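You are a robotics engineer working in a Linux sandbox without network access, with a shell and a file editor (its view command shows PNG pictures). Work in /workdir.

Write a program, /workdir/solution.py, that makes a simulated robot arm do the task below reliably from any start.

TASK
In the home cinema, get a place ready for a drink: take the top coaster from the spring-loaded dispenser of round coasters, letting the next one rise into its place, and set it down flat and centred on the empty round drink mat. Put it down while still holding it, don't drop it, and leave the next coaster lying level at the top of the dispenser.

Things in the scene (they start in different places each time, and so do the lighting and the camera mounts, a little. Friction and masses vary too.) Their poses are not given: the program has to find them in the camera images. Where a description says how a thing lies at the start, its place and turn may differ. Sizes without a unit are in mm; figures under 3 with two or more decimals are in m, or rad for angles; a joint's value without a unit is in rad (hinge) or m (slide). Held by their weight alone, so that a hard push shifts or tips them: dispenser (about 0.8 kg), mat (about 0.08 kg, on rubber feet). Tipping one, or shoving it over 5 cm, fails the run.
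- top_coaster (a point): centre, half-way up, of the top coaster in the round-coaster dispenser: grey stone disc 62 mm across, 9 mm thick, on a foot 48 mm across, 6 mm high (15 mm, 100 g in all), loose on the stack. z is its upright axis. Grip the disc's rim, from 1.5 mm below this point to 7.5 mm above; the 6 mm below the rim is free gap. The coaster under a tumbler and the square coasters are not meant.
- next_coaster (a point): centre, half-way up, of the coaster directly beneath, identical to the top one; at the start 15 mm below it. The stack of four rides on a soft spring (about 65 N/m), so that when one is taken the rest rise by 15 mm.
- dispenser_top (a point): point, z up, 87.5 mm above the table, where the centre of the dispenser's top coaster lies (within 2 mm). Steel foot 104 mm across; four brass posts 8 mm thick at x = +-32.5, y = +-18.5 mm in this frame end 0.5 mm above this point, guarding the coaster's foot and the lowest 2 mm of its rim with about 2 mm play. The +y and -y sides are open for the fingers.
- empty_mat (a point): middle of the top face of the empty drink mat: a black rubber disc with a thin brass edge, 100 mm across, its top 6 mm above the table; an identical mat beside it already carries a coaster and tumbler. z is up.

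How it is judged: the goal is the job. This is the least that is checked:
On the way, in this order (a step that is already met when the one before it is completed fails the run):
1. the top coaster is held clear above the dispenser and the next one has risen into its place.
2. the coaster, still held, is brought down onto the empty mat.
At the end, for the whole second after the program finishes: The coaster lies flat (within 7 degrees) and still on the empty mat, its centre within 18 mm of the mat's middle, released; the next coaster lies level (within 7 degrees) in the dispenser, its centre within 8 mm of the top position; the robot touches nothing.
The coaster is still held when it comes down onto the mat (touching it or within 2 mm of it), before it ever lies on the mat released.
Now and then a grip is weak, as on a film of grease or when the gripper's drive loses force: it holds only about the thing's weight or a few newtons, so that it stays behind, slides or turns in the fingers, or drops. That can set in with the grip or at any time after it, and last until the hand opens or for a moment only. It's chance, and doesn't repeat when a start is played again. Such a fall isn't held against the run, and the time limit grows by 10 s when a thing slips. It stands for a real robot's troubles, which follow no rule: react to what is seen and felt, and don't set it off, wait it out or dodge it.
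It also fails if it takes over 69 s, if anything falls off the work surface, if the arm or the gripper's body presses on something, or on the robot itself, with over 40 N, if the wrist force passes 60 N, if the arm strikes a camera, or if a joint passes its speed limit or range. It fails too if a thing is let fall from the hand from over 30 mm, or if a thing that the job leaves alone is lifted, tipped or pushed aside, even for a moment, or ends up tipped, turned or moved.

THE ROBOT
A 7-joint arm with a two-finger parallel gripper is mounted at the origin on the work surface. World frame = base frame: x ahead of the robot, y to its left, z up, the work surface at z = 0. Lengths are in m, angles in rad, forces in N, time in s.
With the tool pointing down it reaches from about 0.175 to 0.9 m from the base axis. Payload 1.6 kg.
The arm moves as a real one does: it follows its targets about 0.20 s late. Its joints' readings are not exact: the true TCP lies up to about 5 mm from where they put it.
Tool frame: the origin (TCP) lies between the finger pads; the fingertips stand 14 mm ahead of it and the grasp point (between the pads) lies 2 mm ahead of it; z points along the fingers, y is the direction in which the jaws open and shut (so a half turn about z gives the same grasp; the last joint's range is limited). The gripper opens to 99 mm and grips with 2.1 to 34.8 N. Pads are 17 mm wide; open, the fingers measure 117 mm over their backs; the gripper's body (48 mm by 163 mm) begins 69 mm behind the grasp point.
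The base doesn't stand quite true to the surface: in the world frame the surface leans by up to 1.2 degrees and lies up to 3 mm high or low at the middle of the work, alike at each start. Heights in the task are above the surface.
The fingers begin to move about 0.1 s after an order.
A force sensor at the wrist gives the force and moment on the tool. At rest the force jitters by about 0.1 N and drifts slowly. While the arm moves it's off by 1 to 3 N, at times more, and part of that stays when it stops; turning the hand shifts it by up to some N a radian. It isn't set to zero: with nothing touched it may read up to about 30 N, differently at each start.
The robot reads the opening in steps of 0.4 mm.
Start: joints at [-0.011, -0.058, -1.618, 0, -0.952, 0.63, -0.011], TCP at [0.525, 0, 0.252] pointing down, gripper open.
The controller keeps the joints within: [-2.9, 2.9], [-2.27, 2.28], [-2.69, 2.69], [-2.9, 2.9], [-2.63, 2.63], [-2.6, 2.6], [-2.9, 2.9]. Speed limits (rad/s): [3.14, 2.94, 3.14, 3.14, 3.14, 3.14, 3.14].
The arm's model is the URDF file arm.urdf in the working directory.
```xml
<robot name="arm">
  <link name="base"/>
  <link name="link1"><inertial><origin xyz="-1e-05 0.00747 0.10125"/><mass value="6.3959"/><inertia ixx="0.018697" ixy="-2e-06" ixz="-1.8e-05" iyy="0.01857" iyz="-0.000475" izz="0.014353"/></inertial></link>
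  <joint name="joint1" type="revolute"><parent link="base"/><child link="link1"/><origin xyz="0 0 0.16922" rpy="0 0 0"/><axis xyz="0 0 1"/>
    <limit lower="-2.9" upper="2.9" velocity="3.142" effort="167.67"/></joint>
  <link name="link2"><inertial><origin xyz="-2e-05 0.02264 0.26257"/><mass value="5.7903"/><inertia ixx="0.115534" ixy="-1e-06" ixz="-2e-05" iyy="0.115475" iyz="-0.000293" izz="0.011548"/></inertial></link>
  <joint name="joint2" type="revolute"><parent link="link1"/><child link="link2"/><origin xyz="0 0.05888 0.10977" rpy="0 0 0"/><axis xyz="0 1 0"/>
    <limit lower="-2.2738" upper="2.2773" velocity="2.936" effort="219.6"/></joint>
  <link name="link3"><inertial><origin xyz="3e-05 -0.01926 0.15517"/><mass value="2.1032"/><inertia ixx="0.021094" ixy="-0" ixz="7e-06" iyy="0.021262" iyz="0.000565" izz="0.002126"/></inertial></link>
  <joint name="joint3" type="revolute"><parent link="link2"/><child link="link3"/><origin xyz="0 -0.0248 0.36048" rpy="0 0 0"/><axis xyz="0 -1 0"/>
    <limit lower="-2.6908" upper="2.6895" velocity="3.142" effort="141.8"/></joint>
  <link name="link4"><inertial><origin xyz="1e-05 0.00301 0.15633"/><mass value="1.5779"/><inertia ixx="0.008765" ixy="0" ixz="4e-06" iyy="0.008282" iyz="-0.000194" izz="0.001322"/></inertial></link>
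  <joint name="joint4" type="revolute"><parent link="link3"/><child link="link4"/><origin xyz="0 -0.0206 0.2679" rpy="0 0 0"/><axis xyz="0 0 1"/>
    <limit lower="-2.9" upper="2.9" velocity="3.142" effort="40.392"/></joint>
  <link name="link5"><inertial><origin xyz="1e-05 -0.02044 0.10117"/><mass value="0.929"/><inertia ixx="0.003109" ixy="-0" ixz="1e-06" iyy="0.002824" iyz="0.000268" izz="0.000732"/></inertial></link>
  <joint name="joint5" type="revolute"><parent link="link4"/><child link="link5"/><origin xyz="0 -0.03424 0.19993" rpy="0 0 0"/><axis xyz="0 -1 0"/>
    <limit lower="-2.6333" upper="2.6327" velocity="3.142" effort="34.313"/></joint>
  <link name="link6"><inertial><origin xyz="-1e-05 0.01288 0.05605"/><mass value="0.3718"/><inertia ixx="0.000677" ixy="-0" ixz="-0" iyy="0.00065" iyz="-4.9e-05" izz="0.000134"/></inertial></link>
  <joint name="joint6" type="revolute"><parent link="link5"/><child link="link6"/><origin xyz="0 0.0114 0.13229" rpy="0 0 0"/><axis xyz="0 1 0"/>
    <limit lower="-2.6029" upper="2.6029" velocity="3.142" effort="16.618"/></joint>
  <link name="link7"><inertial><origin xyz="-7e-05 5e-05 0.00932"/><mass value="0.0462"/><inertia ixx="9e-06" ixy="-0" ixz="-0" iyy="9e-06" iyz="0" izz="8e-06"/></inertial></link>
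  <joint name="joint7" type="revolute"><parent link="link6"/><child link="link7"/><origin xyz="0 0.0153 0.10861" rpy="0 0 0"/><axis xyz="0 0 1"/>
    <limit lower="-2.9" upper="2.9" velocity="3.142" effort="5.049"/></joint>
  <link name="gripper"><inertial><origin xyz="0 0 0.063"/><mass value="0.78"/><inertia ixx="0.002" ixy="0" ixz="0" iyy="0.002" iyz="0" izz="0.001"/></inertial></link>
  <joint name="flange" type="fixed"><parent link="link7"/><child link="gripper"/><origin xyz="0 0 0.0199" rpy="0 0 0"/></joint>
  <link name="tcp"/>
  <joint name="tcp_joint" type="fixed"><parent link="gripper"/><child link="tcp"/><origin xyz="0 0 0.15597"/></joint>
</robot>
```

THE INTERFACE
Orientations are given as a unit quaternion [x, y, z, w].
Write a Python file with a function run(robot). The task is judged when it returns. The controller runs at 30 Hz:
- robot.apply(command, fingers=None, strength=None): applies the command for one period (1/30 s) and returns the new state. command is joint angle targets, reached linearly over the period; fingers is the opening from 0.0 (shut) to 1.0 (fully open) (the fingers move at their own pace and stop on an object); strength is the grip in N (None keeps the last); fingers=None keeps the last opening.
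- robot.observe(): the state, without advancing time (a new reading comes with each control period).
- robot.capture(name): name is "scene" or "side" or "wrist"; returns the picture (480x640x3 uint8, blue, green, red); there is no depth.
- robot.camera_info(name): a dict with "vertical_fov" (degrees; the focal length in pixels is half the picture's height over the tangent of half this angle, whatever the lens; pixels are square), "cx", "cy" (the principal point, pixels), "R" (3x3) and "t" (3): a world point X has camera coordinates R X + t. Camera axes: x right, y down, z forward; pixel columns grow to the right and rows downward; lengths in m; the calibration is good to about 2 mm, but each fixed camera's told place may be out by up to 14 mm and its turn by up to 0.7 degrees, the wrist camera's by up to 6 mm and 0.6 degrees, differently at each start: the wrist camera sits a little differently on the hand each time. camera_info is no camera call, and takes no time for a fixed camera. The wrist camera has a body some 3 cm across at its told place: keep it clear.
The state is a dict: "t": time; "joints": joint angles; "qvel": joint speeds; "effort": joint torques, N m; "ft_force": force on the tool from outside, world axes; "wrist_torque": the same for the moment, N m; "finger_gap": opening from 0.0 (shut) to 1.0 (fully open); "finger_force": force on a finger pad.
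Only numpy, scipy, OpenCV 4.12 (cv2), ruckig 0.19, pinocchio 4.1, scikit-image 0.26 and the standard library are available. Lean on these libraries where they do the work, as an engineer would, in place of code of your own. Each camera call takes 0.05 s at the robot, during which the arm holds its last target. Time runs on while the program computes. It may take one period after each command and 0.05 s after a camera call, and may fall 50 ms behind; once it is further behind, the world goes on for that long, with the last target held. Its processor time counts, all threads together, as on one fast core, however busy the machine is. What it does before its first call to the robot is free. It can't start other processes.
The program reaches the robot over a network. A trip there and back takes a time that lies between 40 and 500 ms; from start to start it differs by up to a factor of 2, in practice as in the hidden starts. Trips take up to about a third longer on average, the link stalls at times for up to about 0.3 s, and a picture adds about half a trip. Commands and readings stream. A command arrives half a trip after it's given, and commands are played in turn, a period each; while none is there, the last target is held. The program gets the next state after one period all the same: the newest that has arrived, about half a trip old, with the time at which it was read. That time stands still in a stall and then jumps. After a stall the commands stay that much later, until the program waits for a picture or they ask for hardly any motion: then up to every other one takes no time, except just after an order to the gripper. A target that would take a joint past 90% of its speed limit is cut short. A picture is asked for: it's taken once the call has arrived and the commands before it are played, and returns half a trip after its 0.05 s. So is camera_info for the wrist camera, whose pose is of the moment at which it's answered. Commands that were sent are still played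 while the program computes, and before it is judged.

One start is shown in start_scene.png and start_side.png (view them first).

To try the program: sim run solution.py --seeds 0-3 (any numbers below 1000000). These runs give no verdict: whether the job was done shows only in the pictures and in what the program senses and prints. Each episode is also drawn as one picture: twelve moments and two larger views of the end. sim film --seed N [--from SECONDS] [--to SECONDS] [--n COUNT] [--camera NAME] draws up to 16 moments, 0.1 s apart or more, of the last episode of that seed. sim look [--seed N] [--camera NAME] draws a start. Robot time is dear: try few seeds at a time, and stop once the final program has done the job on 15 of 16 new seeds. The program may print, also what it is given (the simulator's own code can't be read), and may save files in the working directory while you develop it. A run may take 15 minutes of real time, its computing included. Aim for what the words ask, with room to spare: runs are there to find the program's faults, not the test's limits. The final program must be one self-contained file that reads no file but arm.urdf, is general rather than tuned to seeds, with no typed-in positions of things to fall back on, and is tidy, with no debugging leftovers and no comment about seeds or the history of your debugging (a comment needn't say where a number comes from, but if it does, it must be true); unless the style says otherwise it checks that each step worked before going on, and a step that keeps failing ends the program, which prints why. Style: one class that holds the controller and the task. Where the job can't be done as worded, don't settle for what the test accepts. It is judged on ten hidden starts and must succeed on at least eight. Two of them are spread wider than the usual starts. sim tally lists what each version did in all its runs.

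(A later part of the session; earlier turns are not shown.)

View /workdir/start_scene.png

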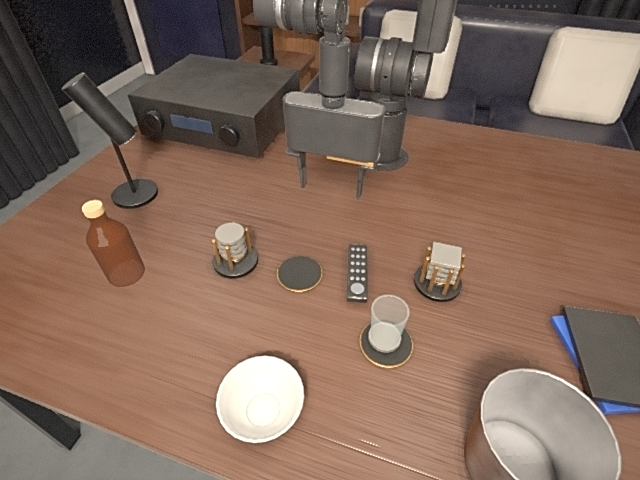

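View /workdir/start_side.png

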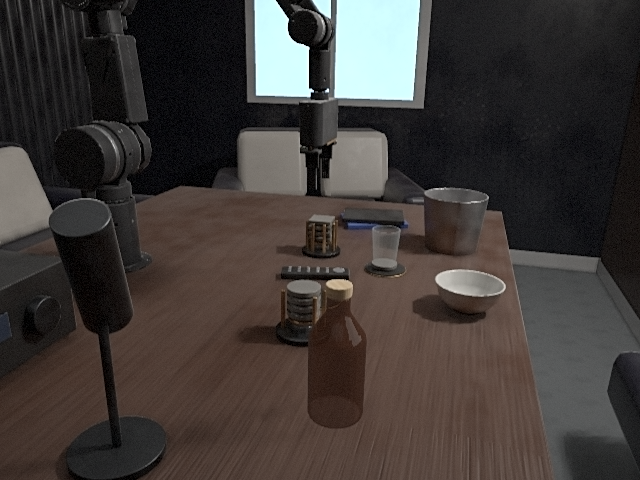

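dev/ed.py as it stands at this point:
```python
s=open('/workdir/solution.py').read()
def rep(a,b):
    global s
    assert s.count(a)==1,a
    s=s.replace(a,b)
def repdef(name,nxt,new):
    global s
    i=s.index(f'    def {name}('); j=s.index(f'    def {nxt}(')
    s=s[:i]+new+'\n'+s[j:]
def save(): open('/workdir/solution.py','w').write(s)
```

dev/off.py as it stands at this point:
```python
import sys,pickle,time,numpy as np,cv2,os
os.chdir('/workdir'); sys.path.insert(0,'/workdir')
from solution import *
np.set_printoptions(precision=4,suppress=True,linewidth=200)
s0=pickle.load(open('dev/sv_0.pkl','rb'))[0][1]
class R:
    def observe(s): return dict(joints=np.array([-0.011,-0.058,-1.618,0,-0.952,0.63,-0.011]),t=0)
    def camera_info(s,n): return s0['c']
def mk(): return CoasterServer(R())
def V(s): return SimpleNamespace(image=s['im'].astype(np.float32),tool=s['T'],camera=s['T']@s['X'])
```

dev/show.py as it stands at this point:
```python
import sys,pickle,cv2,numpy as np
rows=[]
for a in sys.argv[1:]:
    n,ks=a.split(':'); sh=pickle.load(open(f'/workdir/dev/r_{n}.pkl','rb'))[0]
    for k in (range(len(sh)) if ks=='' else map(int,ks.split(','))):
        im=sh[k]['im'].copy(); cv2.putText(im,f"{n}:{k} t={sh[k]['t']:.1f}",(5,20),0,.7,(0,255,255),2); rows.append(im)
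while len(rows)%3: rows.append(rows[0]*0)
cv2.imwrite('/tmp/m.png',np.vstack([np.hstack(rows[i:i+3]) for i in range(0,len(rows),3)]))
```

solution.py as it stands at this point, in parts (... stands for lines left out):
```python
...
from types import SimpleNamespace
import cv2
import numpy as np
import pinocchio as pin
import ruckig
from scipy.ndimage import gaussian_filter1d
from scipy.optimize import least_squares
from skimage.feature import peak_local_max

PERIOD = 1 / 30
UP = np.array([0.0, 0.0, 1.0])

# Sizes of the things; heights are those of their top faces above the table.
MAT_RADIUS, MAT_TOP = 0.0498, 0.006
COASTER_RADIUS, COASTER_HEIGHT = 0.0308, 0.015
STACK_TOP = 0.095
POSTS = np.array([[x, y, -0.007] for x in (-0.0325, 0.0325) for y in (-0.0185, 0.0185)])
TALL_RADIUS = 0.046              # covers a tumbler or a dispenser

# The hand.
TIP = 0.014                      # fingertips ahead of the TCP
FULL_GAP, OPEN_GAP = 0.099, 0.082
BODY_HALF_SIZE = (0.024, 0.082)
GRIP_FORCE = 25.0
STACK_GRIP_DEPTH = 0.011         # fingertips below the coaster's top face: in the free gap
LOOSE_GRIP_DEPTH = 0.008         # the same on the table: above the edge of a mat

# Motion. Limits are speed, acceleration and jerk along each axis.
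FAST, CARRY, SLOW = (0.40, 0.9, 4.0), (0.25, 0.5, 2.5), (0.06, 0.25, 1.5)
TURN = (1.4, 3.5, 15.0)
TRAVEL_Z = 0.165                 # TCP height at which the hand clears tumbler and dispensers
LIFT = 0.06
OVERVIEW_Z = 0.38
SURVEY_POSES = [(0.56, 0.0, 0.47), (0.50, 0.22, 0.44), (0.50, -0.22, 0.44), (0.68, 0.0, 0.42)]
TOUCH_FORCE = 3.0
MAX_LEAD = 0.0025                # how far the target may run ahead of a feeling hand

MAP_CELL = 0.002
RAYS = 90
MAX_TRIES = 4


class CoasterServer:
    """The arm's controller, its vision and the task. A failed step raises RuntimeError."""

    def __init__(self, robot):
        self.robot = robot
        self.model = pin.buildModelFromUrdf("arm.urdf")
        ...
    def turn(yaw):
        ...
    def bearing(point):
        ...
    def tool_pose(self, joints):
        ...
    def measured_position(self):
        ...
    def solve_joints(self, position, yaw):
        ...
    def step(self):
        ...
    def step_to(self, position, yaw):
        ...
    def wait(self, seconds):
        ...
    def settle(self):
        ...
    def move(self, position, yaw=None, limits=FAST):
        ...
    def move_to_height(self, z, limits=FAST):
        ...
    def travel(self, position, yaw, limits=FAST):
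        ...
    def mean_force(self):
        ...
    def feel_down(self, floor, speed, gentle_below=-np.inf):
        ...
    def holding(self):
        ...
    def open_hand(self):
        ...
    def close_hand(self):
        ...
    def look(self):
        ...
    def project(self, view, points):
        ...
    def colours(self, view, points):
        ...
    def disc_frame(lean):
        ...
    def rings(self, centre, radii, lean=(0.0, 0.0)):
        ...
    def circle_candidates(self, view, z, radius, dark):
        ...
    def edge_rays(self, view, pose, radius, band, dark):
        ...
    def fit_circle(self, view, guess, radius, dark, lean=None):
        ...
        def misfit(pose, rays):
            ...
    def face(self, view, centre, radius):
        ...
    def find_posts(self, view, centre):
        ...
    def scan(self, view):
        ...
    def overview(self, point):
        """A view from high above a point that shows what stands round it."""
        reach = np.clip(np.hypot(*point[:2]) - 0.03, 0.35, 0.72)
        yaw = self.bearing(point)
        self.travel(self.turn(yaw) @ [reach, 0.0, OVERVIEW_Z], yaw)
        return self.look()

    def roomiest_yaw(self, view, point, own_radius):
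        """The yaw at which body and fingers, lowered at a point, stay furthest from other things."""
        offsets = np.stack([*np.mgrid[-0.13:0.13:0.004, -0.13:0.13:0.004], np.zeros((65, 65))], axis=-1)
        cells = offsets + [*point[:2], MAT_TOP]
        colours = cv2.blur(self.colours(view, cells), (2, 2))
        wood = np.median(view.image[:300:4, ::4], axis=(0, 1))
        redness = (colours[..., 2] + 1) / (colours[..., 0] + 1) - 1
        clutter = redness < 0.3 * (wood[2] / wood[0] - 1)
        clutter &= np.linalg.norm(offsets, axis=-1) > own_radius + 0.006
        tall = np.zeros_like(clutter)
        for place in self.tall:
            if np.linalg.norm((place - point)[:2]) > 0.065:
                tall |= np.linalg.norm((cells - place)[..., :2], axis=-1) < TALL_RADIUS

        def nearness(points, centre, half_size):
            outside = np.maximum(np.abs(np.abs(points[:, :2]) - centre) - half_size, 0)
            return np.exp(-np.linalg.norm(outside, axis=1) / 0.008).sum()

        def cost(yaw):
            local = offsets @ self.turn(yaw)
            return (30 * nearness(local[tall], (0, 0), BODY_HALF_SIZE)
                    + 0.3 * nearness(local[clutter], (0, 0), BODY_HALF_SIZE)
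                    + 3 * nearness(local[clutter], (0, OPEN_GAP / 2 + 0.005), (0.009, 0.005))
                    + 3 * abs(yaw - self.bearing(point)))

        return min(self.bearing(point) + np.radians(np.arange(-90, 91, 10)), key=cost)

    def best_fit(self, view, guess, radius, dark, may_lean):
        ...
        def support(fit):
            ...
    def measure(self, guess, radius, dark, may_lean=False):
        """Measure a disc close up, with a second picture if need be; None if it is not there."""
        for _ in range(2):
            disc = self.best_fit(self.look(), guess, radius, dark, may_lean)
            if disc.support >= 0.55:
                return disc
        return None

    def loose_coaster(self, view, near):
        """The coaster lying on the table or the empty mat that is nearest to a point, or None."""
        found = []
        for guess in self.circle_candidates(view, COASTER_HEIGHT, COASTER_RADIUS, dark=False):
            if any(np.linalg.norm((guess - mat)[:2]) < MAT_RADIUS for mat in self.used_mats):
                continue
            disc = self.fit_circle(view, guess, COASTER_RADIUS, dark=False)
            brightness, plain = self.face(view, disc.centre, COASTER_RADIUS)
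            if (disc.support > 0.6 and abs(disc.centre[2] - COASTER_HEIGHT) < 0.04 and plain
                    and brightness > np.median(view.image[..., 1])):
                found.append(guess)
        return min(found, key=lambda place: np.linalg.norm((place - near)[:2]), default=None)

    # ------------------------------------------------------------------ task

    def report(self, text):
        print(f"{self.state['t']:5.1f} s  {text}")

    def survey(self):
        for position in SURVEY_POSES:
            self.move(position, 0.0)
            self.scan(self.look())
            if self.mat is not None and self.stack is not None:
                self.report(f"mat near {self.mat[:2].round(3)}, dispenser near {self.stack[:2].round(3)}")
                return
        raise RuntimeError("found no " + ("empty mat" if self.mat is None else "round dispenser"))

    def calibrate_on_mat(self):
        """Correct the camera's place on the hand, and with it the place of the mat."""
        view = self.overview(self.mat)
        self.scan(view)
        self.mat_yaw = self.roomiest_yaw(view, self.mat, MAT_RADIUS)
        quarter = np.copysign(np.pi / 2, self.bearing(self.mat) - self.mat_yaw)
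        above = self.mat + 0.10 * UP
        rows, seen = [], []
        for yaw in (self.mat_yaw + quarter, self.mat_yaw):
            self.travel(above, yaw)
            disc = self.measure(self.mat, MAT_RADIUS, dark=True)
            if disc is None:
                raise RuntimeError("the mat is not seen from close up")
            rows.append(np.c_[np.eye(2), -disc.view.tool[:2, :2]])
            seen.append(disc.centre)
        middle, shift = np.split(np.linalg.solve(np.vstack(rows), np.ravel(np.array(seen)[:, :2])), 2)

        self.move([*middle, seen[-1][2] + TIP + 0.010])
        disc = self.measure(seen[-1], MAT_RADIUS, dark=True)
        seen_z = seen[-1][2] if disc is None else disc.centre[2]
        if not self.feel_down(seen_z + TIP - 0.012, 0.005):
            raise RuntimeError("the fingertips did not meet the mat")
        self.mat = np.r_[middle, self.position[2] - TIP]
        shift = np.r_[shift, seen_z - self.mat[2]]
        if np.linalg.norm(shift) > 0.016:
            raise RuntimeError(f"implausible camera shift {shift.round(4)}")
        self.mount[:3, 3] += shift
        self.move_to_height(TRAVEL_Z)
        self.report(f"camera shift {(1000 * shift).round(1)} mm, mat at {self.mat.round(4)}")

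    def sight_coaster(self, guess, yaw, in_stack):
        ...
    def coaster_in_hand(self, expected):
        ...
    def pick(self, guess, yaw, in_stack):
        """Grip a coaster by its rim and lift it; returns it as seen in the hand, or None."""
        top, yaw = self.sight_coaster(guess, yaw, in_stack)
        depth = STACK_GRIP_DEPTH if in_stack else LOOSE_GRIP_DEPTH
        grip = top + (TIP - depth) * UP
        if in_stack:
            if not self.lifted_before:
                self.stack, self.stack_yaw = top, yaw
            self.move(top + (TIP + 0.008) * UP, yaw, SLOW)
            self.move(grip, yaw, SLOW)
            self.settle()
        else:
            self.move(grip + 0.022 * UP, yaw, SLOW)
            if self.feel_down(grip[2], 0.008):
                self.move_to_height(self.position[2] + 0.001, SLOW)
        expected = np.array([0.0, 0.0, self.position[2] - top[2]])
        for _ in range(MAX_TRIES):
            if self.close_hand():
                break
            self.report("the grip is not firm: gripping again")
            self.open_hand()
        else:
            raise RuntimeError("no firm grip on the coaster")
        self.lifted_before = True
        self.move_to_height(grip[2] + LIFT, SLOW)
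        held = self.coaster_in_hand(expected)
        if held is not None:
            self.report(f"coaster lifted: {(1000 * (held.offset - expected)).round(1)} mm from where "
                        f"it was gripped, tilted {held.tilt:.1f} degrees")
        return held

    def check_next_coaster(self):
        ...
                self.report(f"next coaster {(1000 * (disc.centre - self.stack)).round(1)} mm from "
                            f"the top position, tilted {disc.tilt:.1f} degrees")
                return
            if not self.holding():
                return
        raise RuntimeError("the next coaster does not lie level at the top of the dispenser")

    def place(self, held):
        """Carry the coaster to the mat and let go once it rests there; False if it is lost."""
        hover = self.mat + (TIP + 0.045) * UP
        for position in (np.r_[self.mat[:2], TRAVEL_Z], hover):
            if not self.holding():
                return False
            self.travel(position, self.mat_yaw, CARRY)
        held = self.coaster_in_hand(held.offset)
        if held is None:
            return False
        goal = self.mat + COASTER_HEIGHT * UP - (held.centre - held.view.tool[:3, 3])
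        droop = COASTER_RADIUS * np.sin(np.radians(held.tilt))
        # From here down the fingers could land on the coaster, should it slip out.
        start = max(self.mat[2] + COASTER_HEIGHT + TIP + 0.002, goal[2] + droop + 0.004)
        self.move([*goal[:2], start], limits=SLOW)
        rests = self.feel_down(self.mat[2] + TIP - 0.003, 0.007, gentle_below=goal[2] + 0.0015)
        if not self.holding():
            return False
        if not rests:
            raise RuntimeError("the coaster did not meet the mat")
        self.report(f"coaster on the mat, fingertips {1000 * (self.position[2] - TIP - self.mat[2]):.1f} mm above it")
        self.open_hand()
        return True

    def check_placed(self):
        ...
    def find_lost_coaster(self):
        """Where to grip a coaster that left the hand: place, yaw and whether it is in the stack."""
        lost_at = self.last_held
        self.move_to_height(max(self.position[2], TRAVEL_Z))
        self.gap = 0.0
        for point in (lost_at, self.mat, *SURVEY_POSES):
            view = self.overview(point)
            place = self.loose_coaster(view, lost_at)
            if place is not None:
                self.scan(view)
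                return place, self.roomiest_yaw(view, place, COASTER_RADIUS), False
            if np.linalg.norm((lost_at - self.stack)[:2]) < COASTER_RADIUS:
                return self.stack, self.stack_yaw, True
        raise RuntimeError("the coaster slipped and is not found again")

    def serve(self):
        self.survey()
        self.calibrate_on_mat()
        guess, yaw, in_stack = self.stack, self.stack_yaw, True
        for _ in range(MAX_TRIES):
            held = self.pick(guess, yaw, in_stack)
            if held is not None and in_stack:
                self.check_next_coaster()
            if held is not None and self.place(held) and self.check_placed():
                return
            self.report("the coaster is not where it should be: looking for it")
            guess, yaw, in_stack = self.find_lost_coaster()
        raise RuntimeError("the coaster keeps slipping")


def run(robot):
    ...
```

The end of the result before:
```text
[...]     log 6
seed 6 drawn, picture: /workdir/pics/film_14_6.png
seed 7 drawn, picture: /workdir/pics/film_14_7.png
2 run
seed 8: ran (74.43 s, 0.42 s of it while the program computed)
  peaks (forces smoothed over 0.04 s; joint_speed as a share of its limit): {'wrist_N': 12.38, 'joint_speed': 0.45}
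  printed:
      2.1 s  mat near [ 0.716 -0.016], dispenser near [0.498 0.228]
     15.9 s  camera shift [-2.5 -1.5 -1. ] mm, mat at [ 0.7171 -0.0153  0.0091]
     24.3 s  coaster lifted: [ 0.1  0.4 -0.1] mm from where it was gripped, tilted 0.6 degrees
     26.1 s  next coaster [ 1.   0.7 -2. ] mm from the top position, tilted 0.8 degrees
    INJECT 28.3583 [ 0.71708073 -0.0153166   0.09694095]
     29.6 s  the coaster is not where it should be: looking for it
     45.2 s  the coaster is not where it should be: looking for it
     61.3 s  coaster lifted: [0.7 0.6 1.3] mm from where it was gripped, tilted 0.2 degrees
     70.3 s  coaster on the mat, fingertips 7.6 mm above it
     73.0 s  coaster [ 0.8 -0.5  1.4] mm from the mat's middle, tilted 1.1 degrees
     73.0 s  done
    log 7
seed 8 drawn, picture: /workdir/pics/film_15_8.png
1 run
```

```bash
cd /workdir; python3 dev/show.py 5:7,8,9,10,11,12 6:8,9,10,11,12,-1; cp /tmp/m.png /tmp/a.png; python3 dev/show.py 7:9,10,11,12,13,14,15,16,17
```

View /tmp/a.png

View /tmp/m.png

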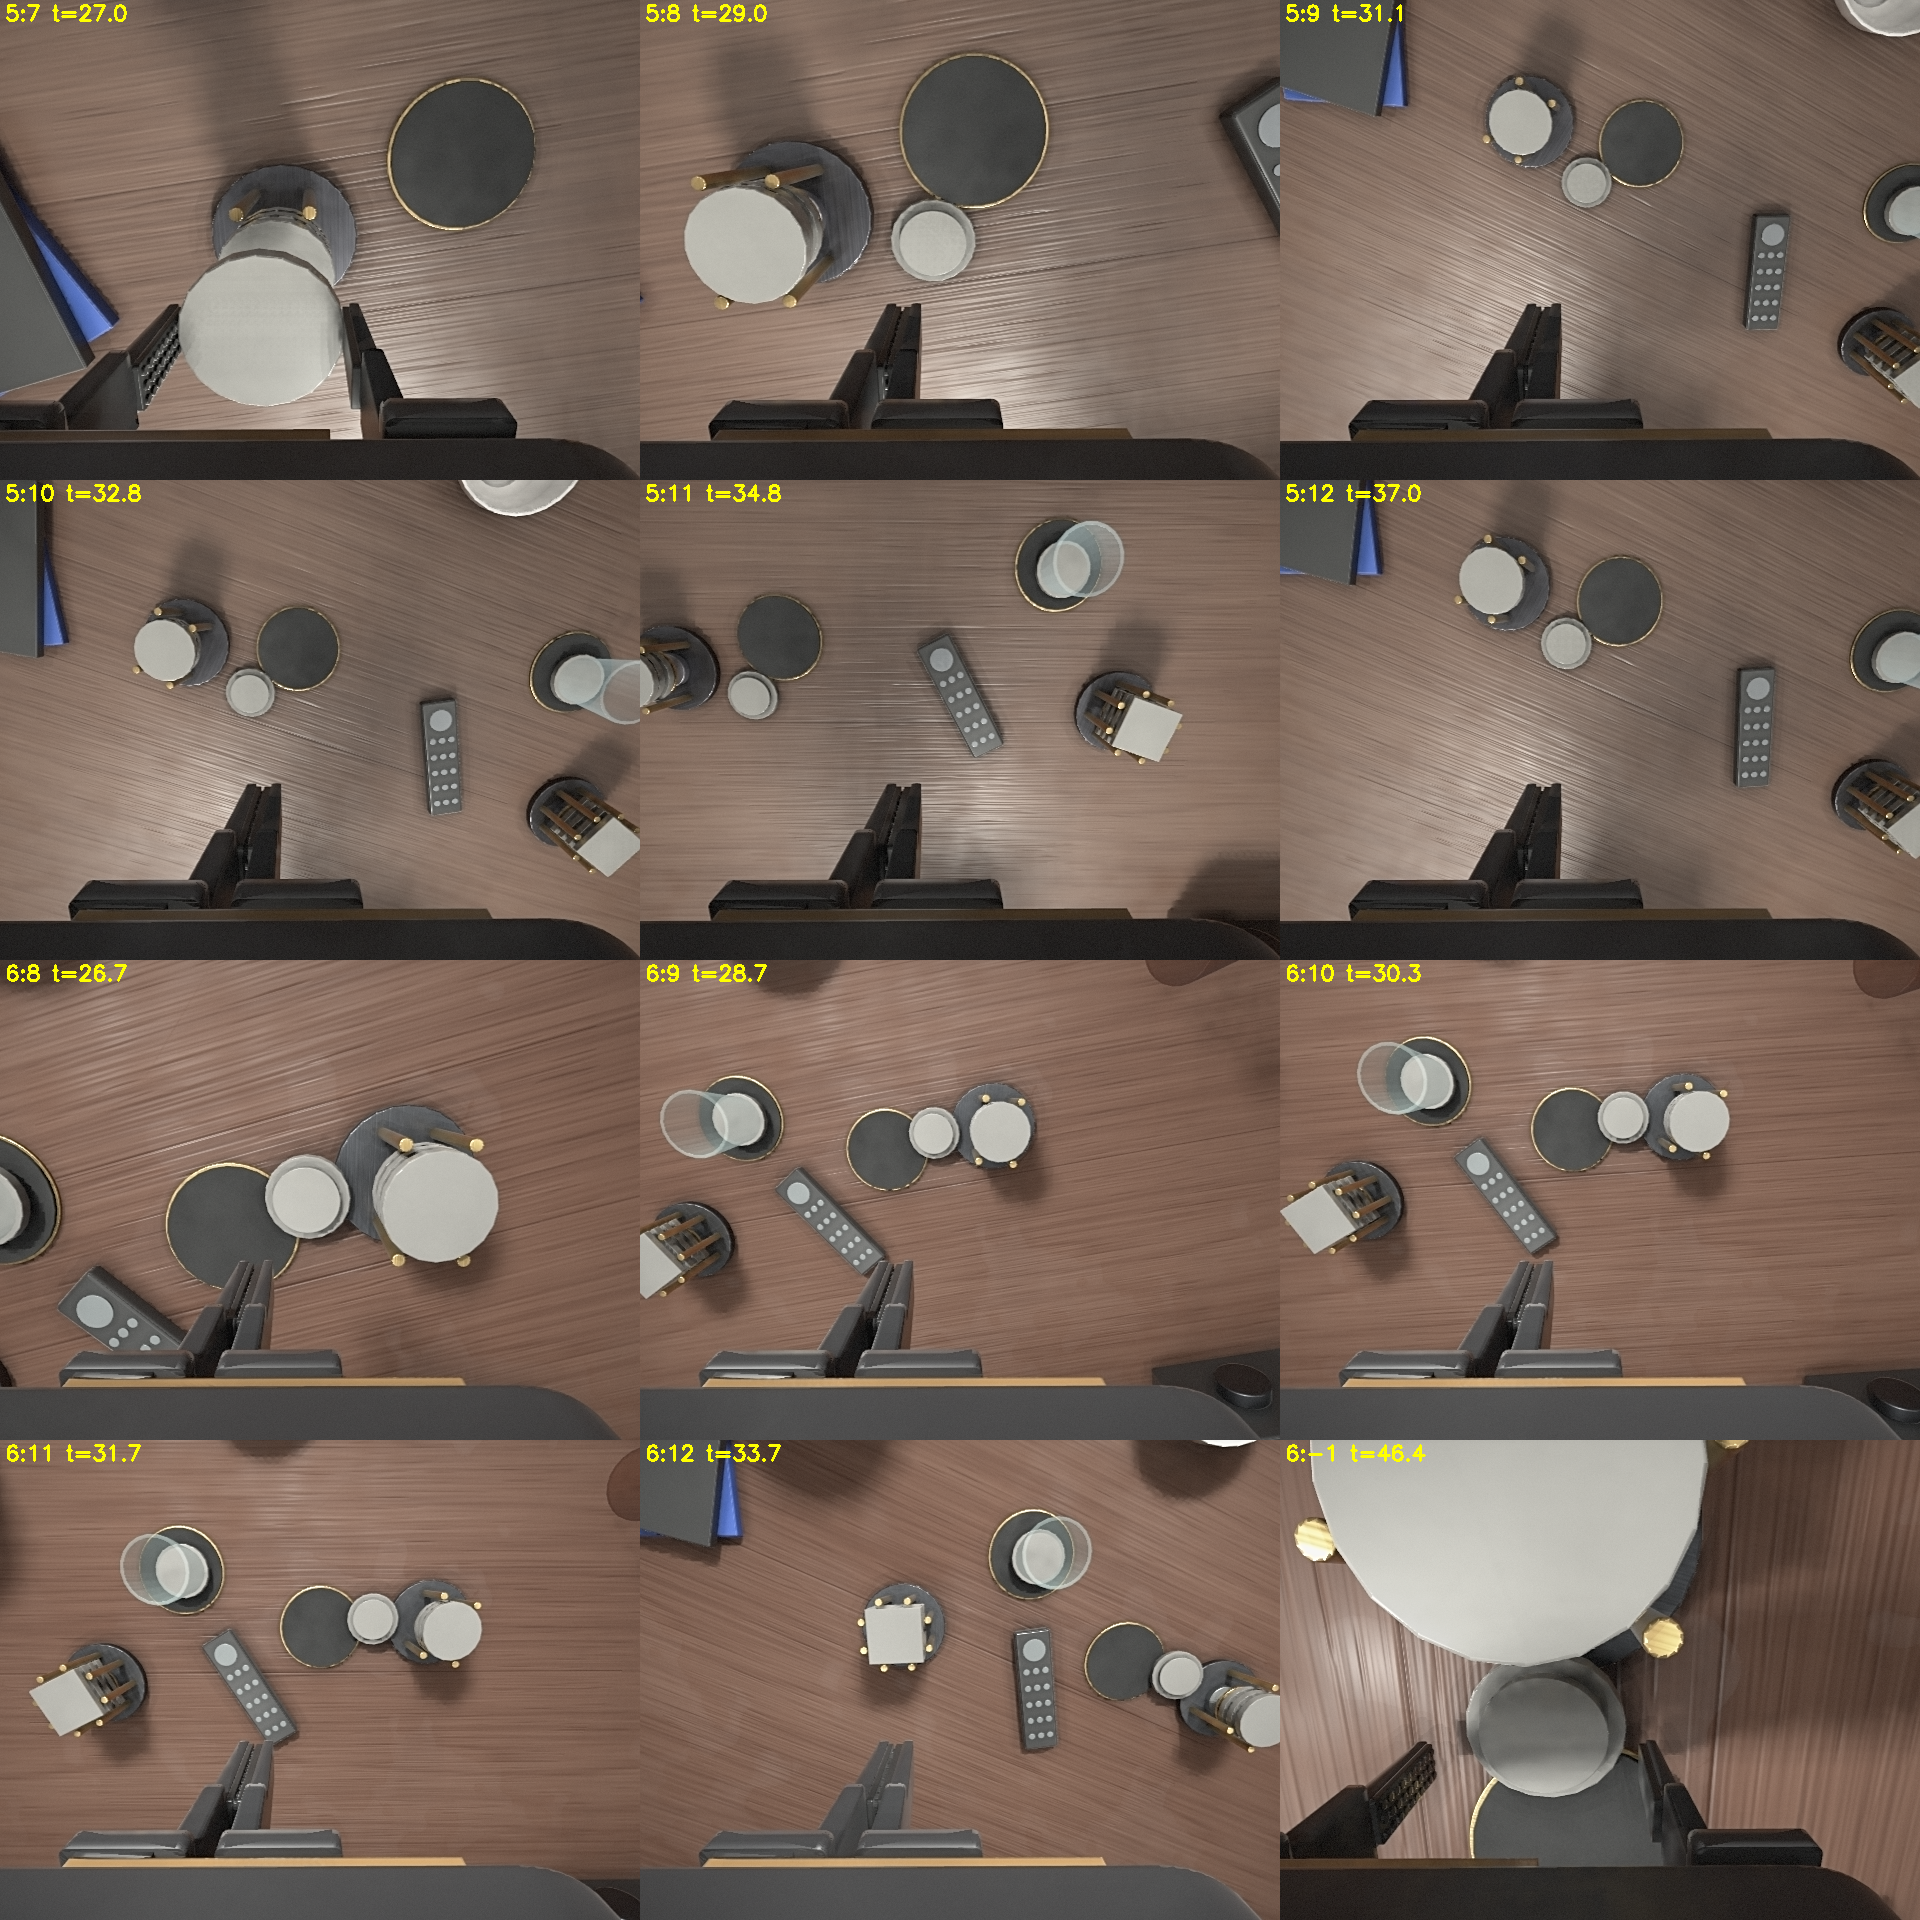

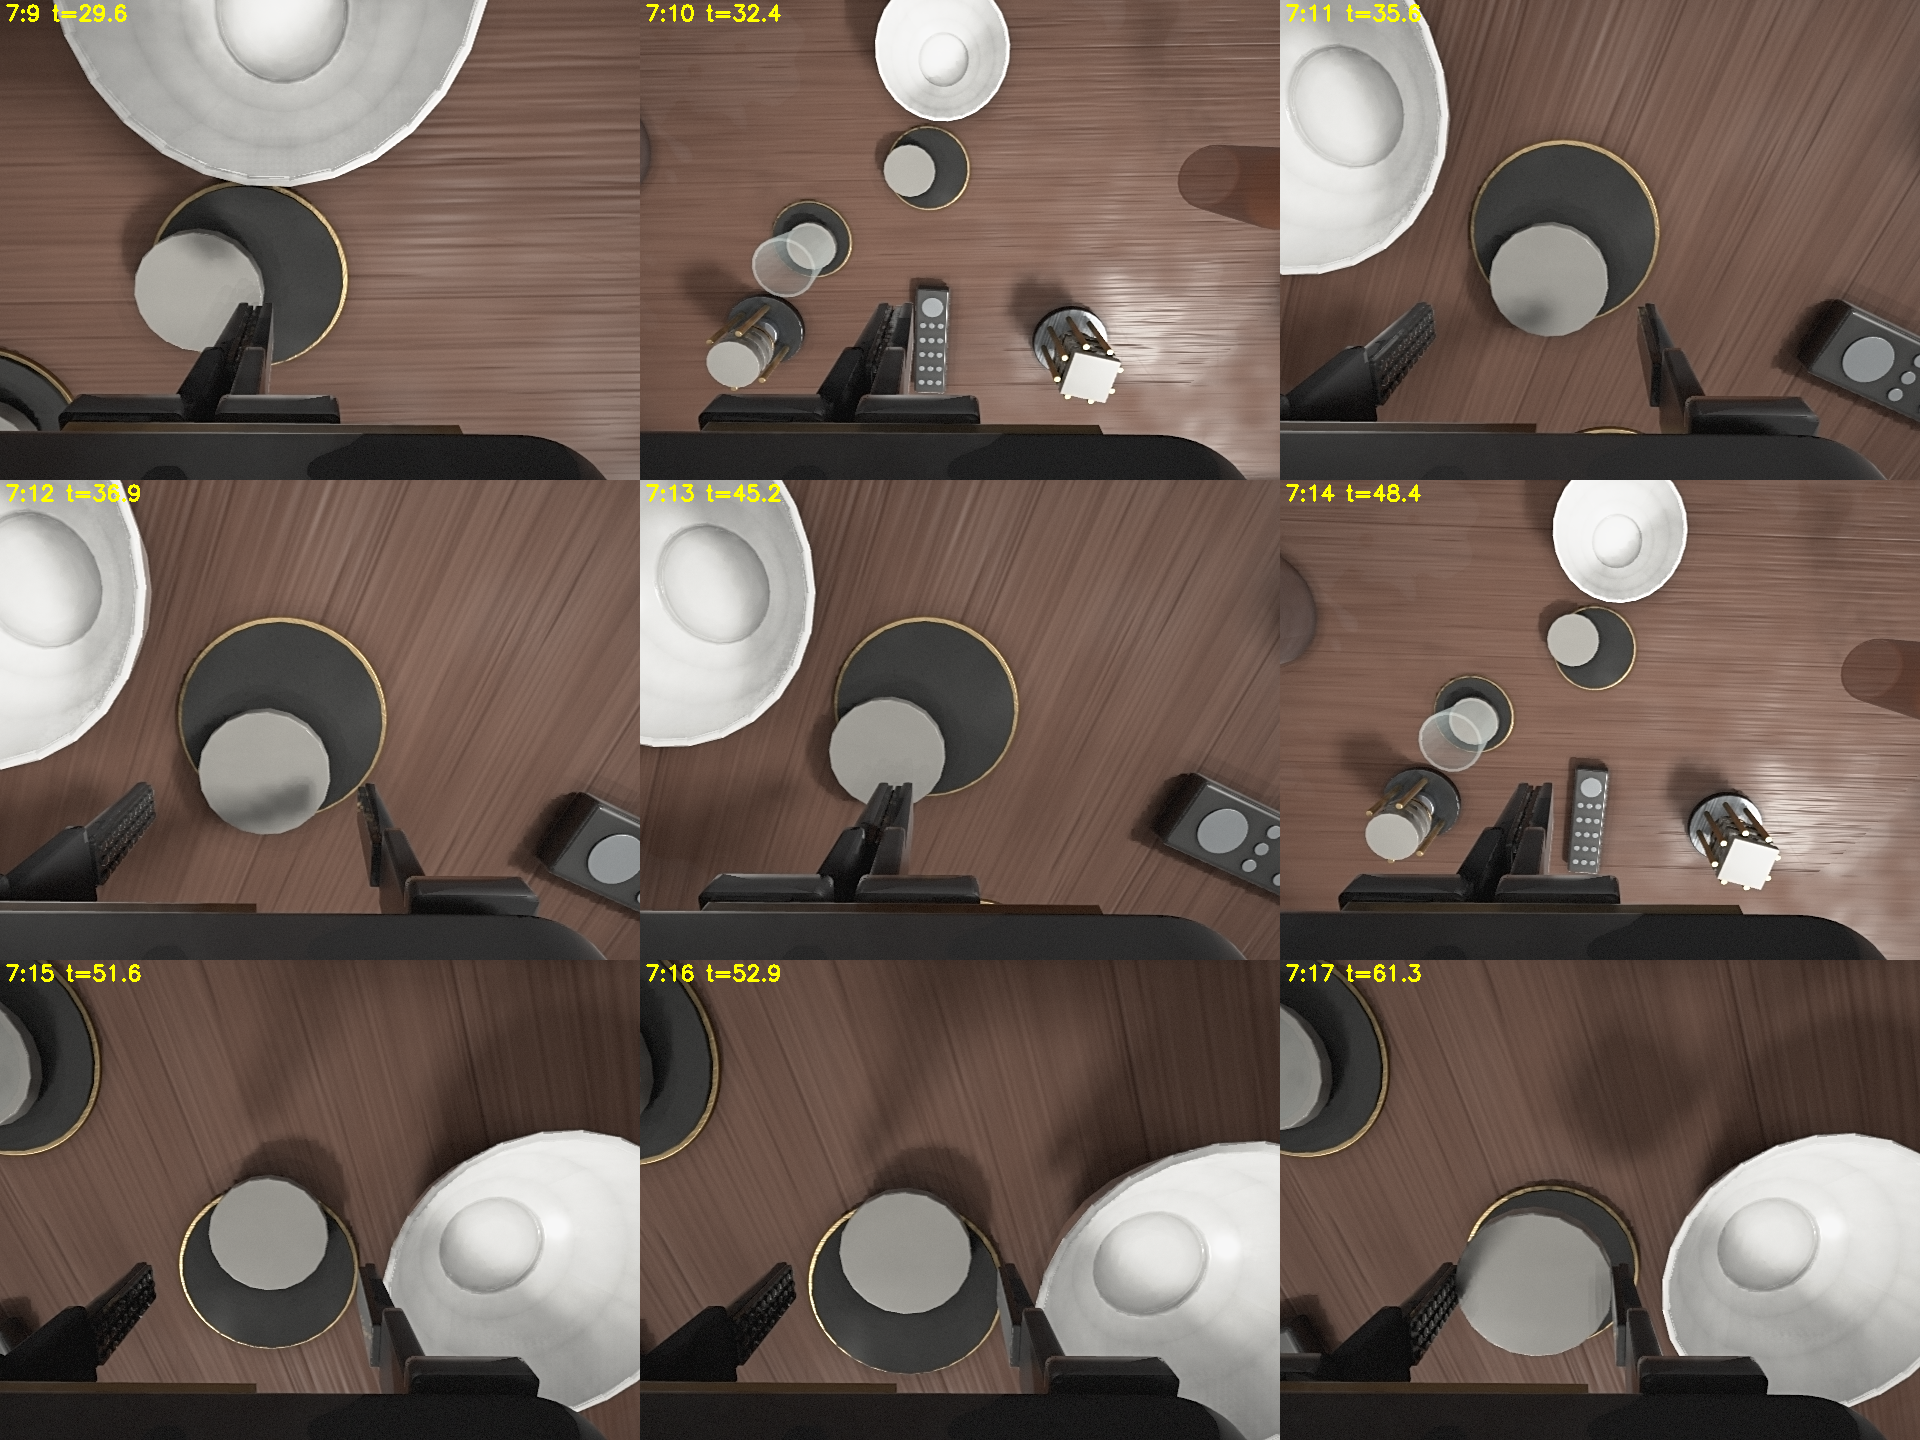

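```bash
cd /workdir; cat > dev/lg.py <<'E'
import pickle,numpy as np,sys
np.set_printoptions(precision=4,suppress=True,linewidth=200)
sh,L=pickle.load(open(f'/workdir/dev/r_{sys.argv[1]}.pkl','rb'))
for l in L[::int(sys.argv[4])]:
    if float(sys.argv[2])<l['t']<float(sys.argv[3]): print('%.2f'%l['t'],l['pos'][2].round(4),l['act'],l['ft_force'].round(1),'%.1f %.1f'%(l['finger_gap']*99,l['finger_force']))
E
python3 dev/lg.py 7 41.5 45 2; echo; python3 dev/lg.py 6 42 47 6
```

```text
41.51 0.0332 [0.7167 0.0176 0.0355] [-2.2  5.9  4.4] 82.0 0.0
41.57 0.0328 [0.7167 0.0176 0.0352] [-2.4  6.1  4.9] 82.0 0.0
41.63 0.0325 [0.7167 0.0176 0.0349] [-2.2  6.2  4.9] 82.0 0.0
41.70 0.0322 [0.7167 0.0176 0.0346] [-2.5  6.4  5. ] 82.0 0.0
41.77 0.032 [0.7168 0.0176 0.0342] [-2.7  6.4  4.7] 82.0 0.0
41.84 0.0315 [0.7168 0.0176 0.0337] [-2.2  6.   5. ] 82.0 0.0
41.91 0.0315 [0.7167 0.0176 0.0332] [-2.2  5.6  4.5] 82.0 0.0
41.96 0.0315 [0.7167 0.0176 0.0329] [-1.9  6.2  4.7] 82.0 0.0
42.04 0.0315 [0.7167 0.0176 0.0325] [-2.   6.5  4.6] 82.0 0.0
42.12 0.0315 [0.7167 0.0176 0.0322] [-2.5  6.1  4.5] 82.0 0.0
42.17 0.0315 [0.7167 0.0176 0.0319] [-2.3  6.2  4.8] 82.0 0.0
42.24 0.0315 [0.7167 0.0176 0.0317] [-2.4  6.1  4.8] 82.0 0.0
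42.31 0.0315 [0.7167 0.0176 0.0315] [-2.4  6.5  4.8] 82.0 0.0
42.34 0.0315 [0.7167 0.0176 0.0315] [-2.5  5.8  4.9] 82.0 0.0
42.43 0.0315 [0.7167 0.0176 0.0315] [-2.4  6.1  4.8] 82.0 0.0
42.51 0.0315 [0.7167 0.0176 0.0315] [-2.5  5.9  4.7] 82.0 0.0
42.57 0.0315 [0.7167 0.0176 0.0315] [-2.4  6.2  4.7] 80.1 0.0
42.63 0.0315 [0.7167 0.0176 0.0315] [-2.3  6.2  4.6] 77.3 0.0
42.69 0.0315 [0.7167 0.0176 0.0315] [-2.5  6.1  4.9] 74.2 0.0
42.76 0.0315 [0.7167 0.0176 0.0315] [-2.4  6.   4.7] 70.7 0.0
42.84 0.0315 [0.7167 0.0176 0.0315] [-2.6  5.9  4.6] 65.9 0.0
42.90 0.0315 [0.7167 0.0176 0.0315] [-2.4  6.1  4.9] 62.4 0.0
42.94 0.0315 [0.7167 0.0176 0.0315] [-2.5  5.8  4.5] 61.2 25.0
43.03 0.0315 [0.7167 0.0176 0.0315] [-2.2  6.1  4.8] 60.8 25.0
43.10 0.0315 [0.7167 0.0176 0.0315] [-2.4  6.2  4.8] 60.8 25.0
43.15 0.0316 [0.7167 0.0176 0.0315] [-2.5  6.2  4.8] 60.8 25.0
43.24 0.0321 [0.7167 0.0176 0.0315] [-2.3  6.1  4.8] 60.8 25.0
43.31 0.0335 [0.7167 0.0176 0.0315] [-2.3  5.8  5. ] 60.8 25.0
43.37 0.036 [0.7167 0.0176 0.0315] [-2.5  6.1  4.6] 60.8 25.0
43.44 0.0394 [0.7167 0.0176 0.0315] [-2.3  6.1  4.8] 60.8 25.0
43.50 0.0433 [0.7167 0.0176 0.0315] [-2.5  5.9  4.9] 60.8 25.0
43.58 0.0473 [0.7167 0.0176 0.0315] [-2.5  5.8  4.8] 61.2 14.5
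43.63 0.0513 [0.7167 0.0176 0.0316] [-2.4  5.9  3.9] 61.6 8.5
43.71 0.0553 [0.7163 0.0176 0.0326] [-2.1  6.3  3.9] 61.6 8.1
43.77 0.0593 [0.7159 0.0176 0.0348] [-2.4  7.2  3.4] 61.2 8.1
43.83 0.0633 [0.7159 0.0176 0.0374] [-3.5  6.5  3.1] 60.1 25.0
43.91 0.0673 [0.7162 0.0176 0.0426] [-3.1  6.7  4.9] 36.5 0.0
43.97 0.0713 [0.717  0.0176 0.0466] [-3.3  6.   4.3] 11.4 0.0
44.02 0.0753 [0.7173 0.0176 0.0505] [-2.1  7.5  3.8] 3.5 0.0
44.11 0.0793 [0.7172 0.0176 0.0555] [-2.5  6.7  5.3] 0.4 0.0
44.17 0.0832 [0.717  0.0176 0.0588] [-2.3  6.7  5.4] 0.4 0.0
44.24 0.0867 [0.7169 0.0176 0.0631] [-2.2  6.1  3.7] 0.4 0.0
44.31 0.0893 [0.7168 0.0176 0.0669] [-1.9  6.   4.2] 0.4 0.0
44.36 0.0908 [0.7168 0.0176 0.0699] [-2.1  6.   4.8] 0.4 0.0
44.44 0.0914 [0.7168 0.0176 0.0748] [-2.8  5.8  4.6] 0.4 0.0
44.51 0.0915 [0.7168 0.0176 0.0788] [-2.6  5.7  4. ] 0.4 0.0
44.58 0.0915 [0.7169 0.0176 0.0826] [-1.4  6.6  4.2] 0.4 0.0
44.65 0.0915 [0.717  0.0176 0.0863] [-1.7  6.8  5.1] 0.4 0.0
44.71 0.0915 [0.717  0.0176 0.0885] [-1.9  6.3  4.9] 0.4 0.0
44.77 0.0915 [0.717  0.0176 0.09  ] [-2.1  6.1  5.7] 0.4 0.0
44.84 0.0915 [0.7169 0.0176 0.0908] [-2.6  6.4  4.5] 0.4 0.0

42.06 0.0925 [ 0.5481 -0.096   0.0842] [ 0.3 -8.5  0.4] 82.0 0.0
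42.28 0.1246 [ 0.548  -0.096   0.0841] [ 0.1 -8.7  0.4] 82.0 0.0
42.48 0.1567 [ 0.5468 -0.0958  0.091 ] [ 0.3 -8.8 -0.5] 82.0 0.0
42.68 0.165 [ 0.5486 -0.0961  0.1204] [ 2.  -7.8 -0.5] 82.0 0.0
42.88 0.165 [ 0.5492 -0.0962  0.1513] [-0.8 -9.4  2.4] 82.0 0.0
43.08 0.165 [ 0.5485 -0.0961  0.1633] [ 0.4 -8.6  1. ] 82.0 0.0
43.28 0.165 [ 0.5486 -0.0938  0.1643] [ 0.4 -9.6  0.2] 82.0 0.0
43.36 0.1619 [ 0.55   -0.0899  0.1646] [ 0.4 -8.8  0.4] 82.0 0.0
43.68 0.1341 [ 0.5564 -0.0739  0.1646] [ 0.4 -8.  -0.3] 82.0 0.0
43.86 0.0814 [ 0.5568 -0.0732  0.1648] [ 0.8 -8.7  0.5] 82.0 0.0
44.07 0.0336 [ 0.5582 -0.0733  0.1611] [ 0.4 -8.6  0.8] 82.0 0.0
44.28 0.0157 [ 0.558  -0.0732  0.1277] [ 1.1 -9.6  0.8] 82.0 0.0
44.47 0.0149 [ 0.5568 -0.073   0.0798] [-0.2 -9.2  2.9] 82.0 0.0
44.67 0.0149 [ 0.5554 -0.0728  0.0342] [-0.2 -9.  -0.3] 82.0 0.0
45.25 0.0156 [ 0.5558 -0.073   0.021 ] [-8.6 -7.4 38.3] 82.0 19.0
45.46 0.0257 [ 0.5558 -0.073   0.021 ] [-8.6 -7.4 38.8] 82.0 19.0
45.63 0.0304 [ 0.5558 -0.073   0.021 ] [-8.5 -7.5 37.4] 82.0 18.6
45.87 0.0304 [ 0.557  -0.0757  0.0237] [ 0.2 -8.6  0.3] 82.0 0.0
```

```bash
cd /workdir/dev; python3 - <<'E'
from ed import *
rep('''STACK_GRIP_DEPTH = 0.011         # fingertips below the coaster's top face: in the free gap
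LOOSE_GRIP_DEPTH = 0.008         # the same on the table: above the edge of a mat
''','''GRIP_DEPTH = 0.0115              # fingertips below the coaster's top face: in the free gap
''')
rep('''        depth = STACK_GRIP_DEPTH if in_stack else LOOSE_GRIP_DEPTH
        grip = top + (TIP - depth) * UP
''','''        grip = top + (TIP - GRIP_DEPTH) * UP
''')
rep('COASTER_RADIUS, COASTER_HEIGHT = 0.0308, 0.015','COASTER_RADIUS, COASTER_HEIGHT, FOOT_RADIUS = 0.0308, 0.015, 0.024')
rep('''            if disc.support >= 0.55:
''','''            if disc.support >= 0.55 and abs(disc.centre[2] - guess[2]) < 0.022:
''')
rep('def roomiest_yaw(self, view, point, own_radius):','def roomiest_yaw(self, view, point):')
rep('''        clutter &= np.linalg.norm(offsets, axis=-1) > own_radius + 0.006
''','''        clutter &= np.linalg.norm(offsets, axis=-1) > COASTER_RADIUS + 0.006
        clutter &= np.linalg.norm((cells - self.mat)[..., :2], axis=-1) > MAT_RADIUS + 0.006
''')
rep('self.roomiest_yaw(view, self.mat, MAT_RADIUS)','self.roomiest_yaw(view, self.mat)')
rep('self.roomiest_yaw(view, place, COASTER_RADIUS)','self.roomiest_yaw(view, place)')
repdef('loose_coaster','report','''    def loose_coaster(self, view, near):
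        """The coaster on the table or the empty mat that lies nearest to a point, or None."""
        def seen(guess, radius):
            disc = self.fit_circle(view, guess, radius, dark=False)
            return disc.support > 0.6 and abs(disc.centre[2] - COASTER_HEIGHT) < 0.04

        guesses = self.circle_candidates(view, COASTER_HEIGHT, COASTER_RADIUS, dark=False)
        for guess in sorted(guesses, key=lambda place: np.linalg.norm((place - near)[:2])):
            if any(np.linalg.norm((guess - mat)[:2]) < MAT_RADIUS for mat in self.used_mats):
                continue
            brightness, plain = self.face(view, guess, FOOT_RADIUS)
            around = np.median(self.colours(view, self.rings(guess, [1.3 * COASTER_RADIUS]))[..., 0])
            if not plain or around > 0.8 * brightness:
                continue
            if seen(guess, FOOT_RADIUS):
                raise RuntimeError("the coaster slipped and lies upside down; I cannot turn it over")
            if seen(guess, COASTER_RADIUS):
                return guess
        return None

    # ------------------------------------------------------------------ task
''')
rep('''    def place(self, held):''','''    def route_to_mat(self):
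        """Waypoints to above the mat, bent aside if the straight way passes over a tall thing."""
        start, end = self.position, np.r_[self.mat[:2], TRAVEL_Z]
        normal = np.cross(UP, end - start) / max(np.linalg.norm(end - start), 1e-6)
        others = np.array([place[:2] for place in self.tall
                           if np.linalg.norm((place - self.stack)[:2]) > 0.03] + [self.stack[:2]])

        def cost(bend):
            via = (start + end) / 2 + bend * normal
            path = np.r_[np.linspace(start, via, 20), np.linspace(via, end, 20)][:, None, :2]
            room = np.linalg.norm(path - others, axis=-1).min()
            return 10 * max(TALL_RADIUS + COASTER_RADIUS - room, 0) + abs(bend)

        bend = min(np.arange(-4, 5) * 0.03, key=cost)
        return [(start + end) / 2 + bend * normal, end] if bend else [end]

    def place(self, held):''')
rep('for position in (np.r_[self.mat[:2], TRAVEL_Z], hover):','for position in (*self.route_to_mat(), hover):')
rep('''        for _ in range(MAX_TRIES):
            held = self.pick''','''        for attempt in range(MAX_TRIES):
            held = self.pick''')
rep('''            self.report("the coaster is not where''','''            if self.state["t"] > LAST_RETRY + SLIP_ALLOWANCE * attempt:
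                raise RuntimeError("the coaster is not in place and there is no time for another try")
            self.report("the coaster is not where''')
rep('MAX_TRIES = 4\n','MAX_TRIES = 4\nLAST_RETRY, SLIP_ALLOWANCE = 56.0, 10.0      # s\n')
save()
E
cat > t5.py <<'E'
from off import *
for n,ks in [(5,(9,10,11,12)),(6,(9,10,11,12)),(7,(10,14)),(0,(0,1)),(1,(0,1)),(2,(0,1)),(3,(0,1)),(4,(0,1,8)),(7,(0,1))]:
    sh=pickle.load(open(f'dev/r_{n}.pkl','rb'))[0]; b=mk(); b.scan(V(sh[0])); b.scan(V(sh[1])); b.mat=sh[-1]['mat']; b.stack=sh[-1]['stack']
    for k in ks:
        try: p=b.loose_coaster(V(sh[k]),b.mat); print(n,k,p,p is not None and b.roomiest_yaw(V(sh[k]),p))
        except RuntimeError as e: print(n,k,e)
    b.position=np.r_[b.stack[:2]+[0,.09*np.sign(b.mat[1]-b.stack[1])],TRAVEL_Z]; print('   route',b.position,b.route_to_mat(),b.used_mats[0])
E
python3 t5.py
```

```text
5 9 the coaster slipped and lies upside down; I cannot turn it over
5 10 the coaster slipped and lies upside down; I cannot turn it over
5 11 the coaster slipped and lies upside down; I cannot turn it over
5 12 the coaster slipped and lies upside down; I cannot turn it over
   route [0.5341 0.2354 0.165 ] [array([0.5723, 0.1952, 0.165 ])] [ 0.656 -0.146  0.006]
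6 9 None False
6 10 the coaster slipped and lies upside down; I cannot turn it over
6 11 the coaster slipped and lies upside down; I cannot turn it over
6 12 the coaster slipped and lies upside down; I cannot turn it over
   route [ 0.5455 -0.0777  0.165 ] [array([ 0.5378, -0.0356,  0.165 ])] [0.602 0.142 0.006]
7 10 [0.716 0.016 0.015] -0.3267232001987298
7 14 [0.728 0.02  0.015] -0.3216002313344941
   route [0.4991 0.1356 0.165 ] [array([ 0.7171, -0.0153,  0.165 ])] [0.626 0.152 0.006]
0 0 None False
0 1 the coaster slipped and lies upside down; I cannot turn it over
   route [0.52   0.1023 0.165 ] [array([0.6957, 0.0481, 0.165 ])] [ 0.624 -0.07   0.006]
1 0 None False
1 1 None False
   route [ 0.339  -0.1847  0.165 ] [array([ 0.7112, -0.0072,  0.165 ])] [0.618 0.152 0.006]
2 0 None False
2 1 None False
   route [0.3881 0.2149 0.165 ] [array([0.5433, 0.064 , 0.165 ])] [ 0.68  -0.144  0.006]
3 0 None False
3 1 None False
   route [ 0.4823 -0.1972  0.165 ] [array([0.5976, 0.1841, 0.165 ])] [ 0.612 -0.122  0.006]
4 0 None False
4 1 None False
4 8 None False
   route [ 0.4755 -0.0557  0.165 ] [array([ 0.6939, -0.1054,  0.165 ])] [0.712 0.114 0.006]
7 0 None False
7 1 None False
   route [0.4991 0.1356 0.165 ] [array([ 0.7171, -0.0153,  0.165 ])] [0.626 0.152 0.006]
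```

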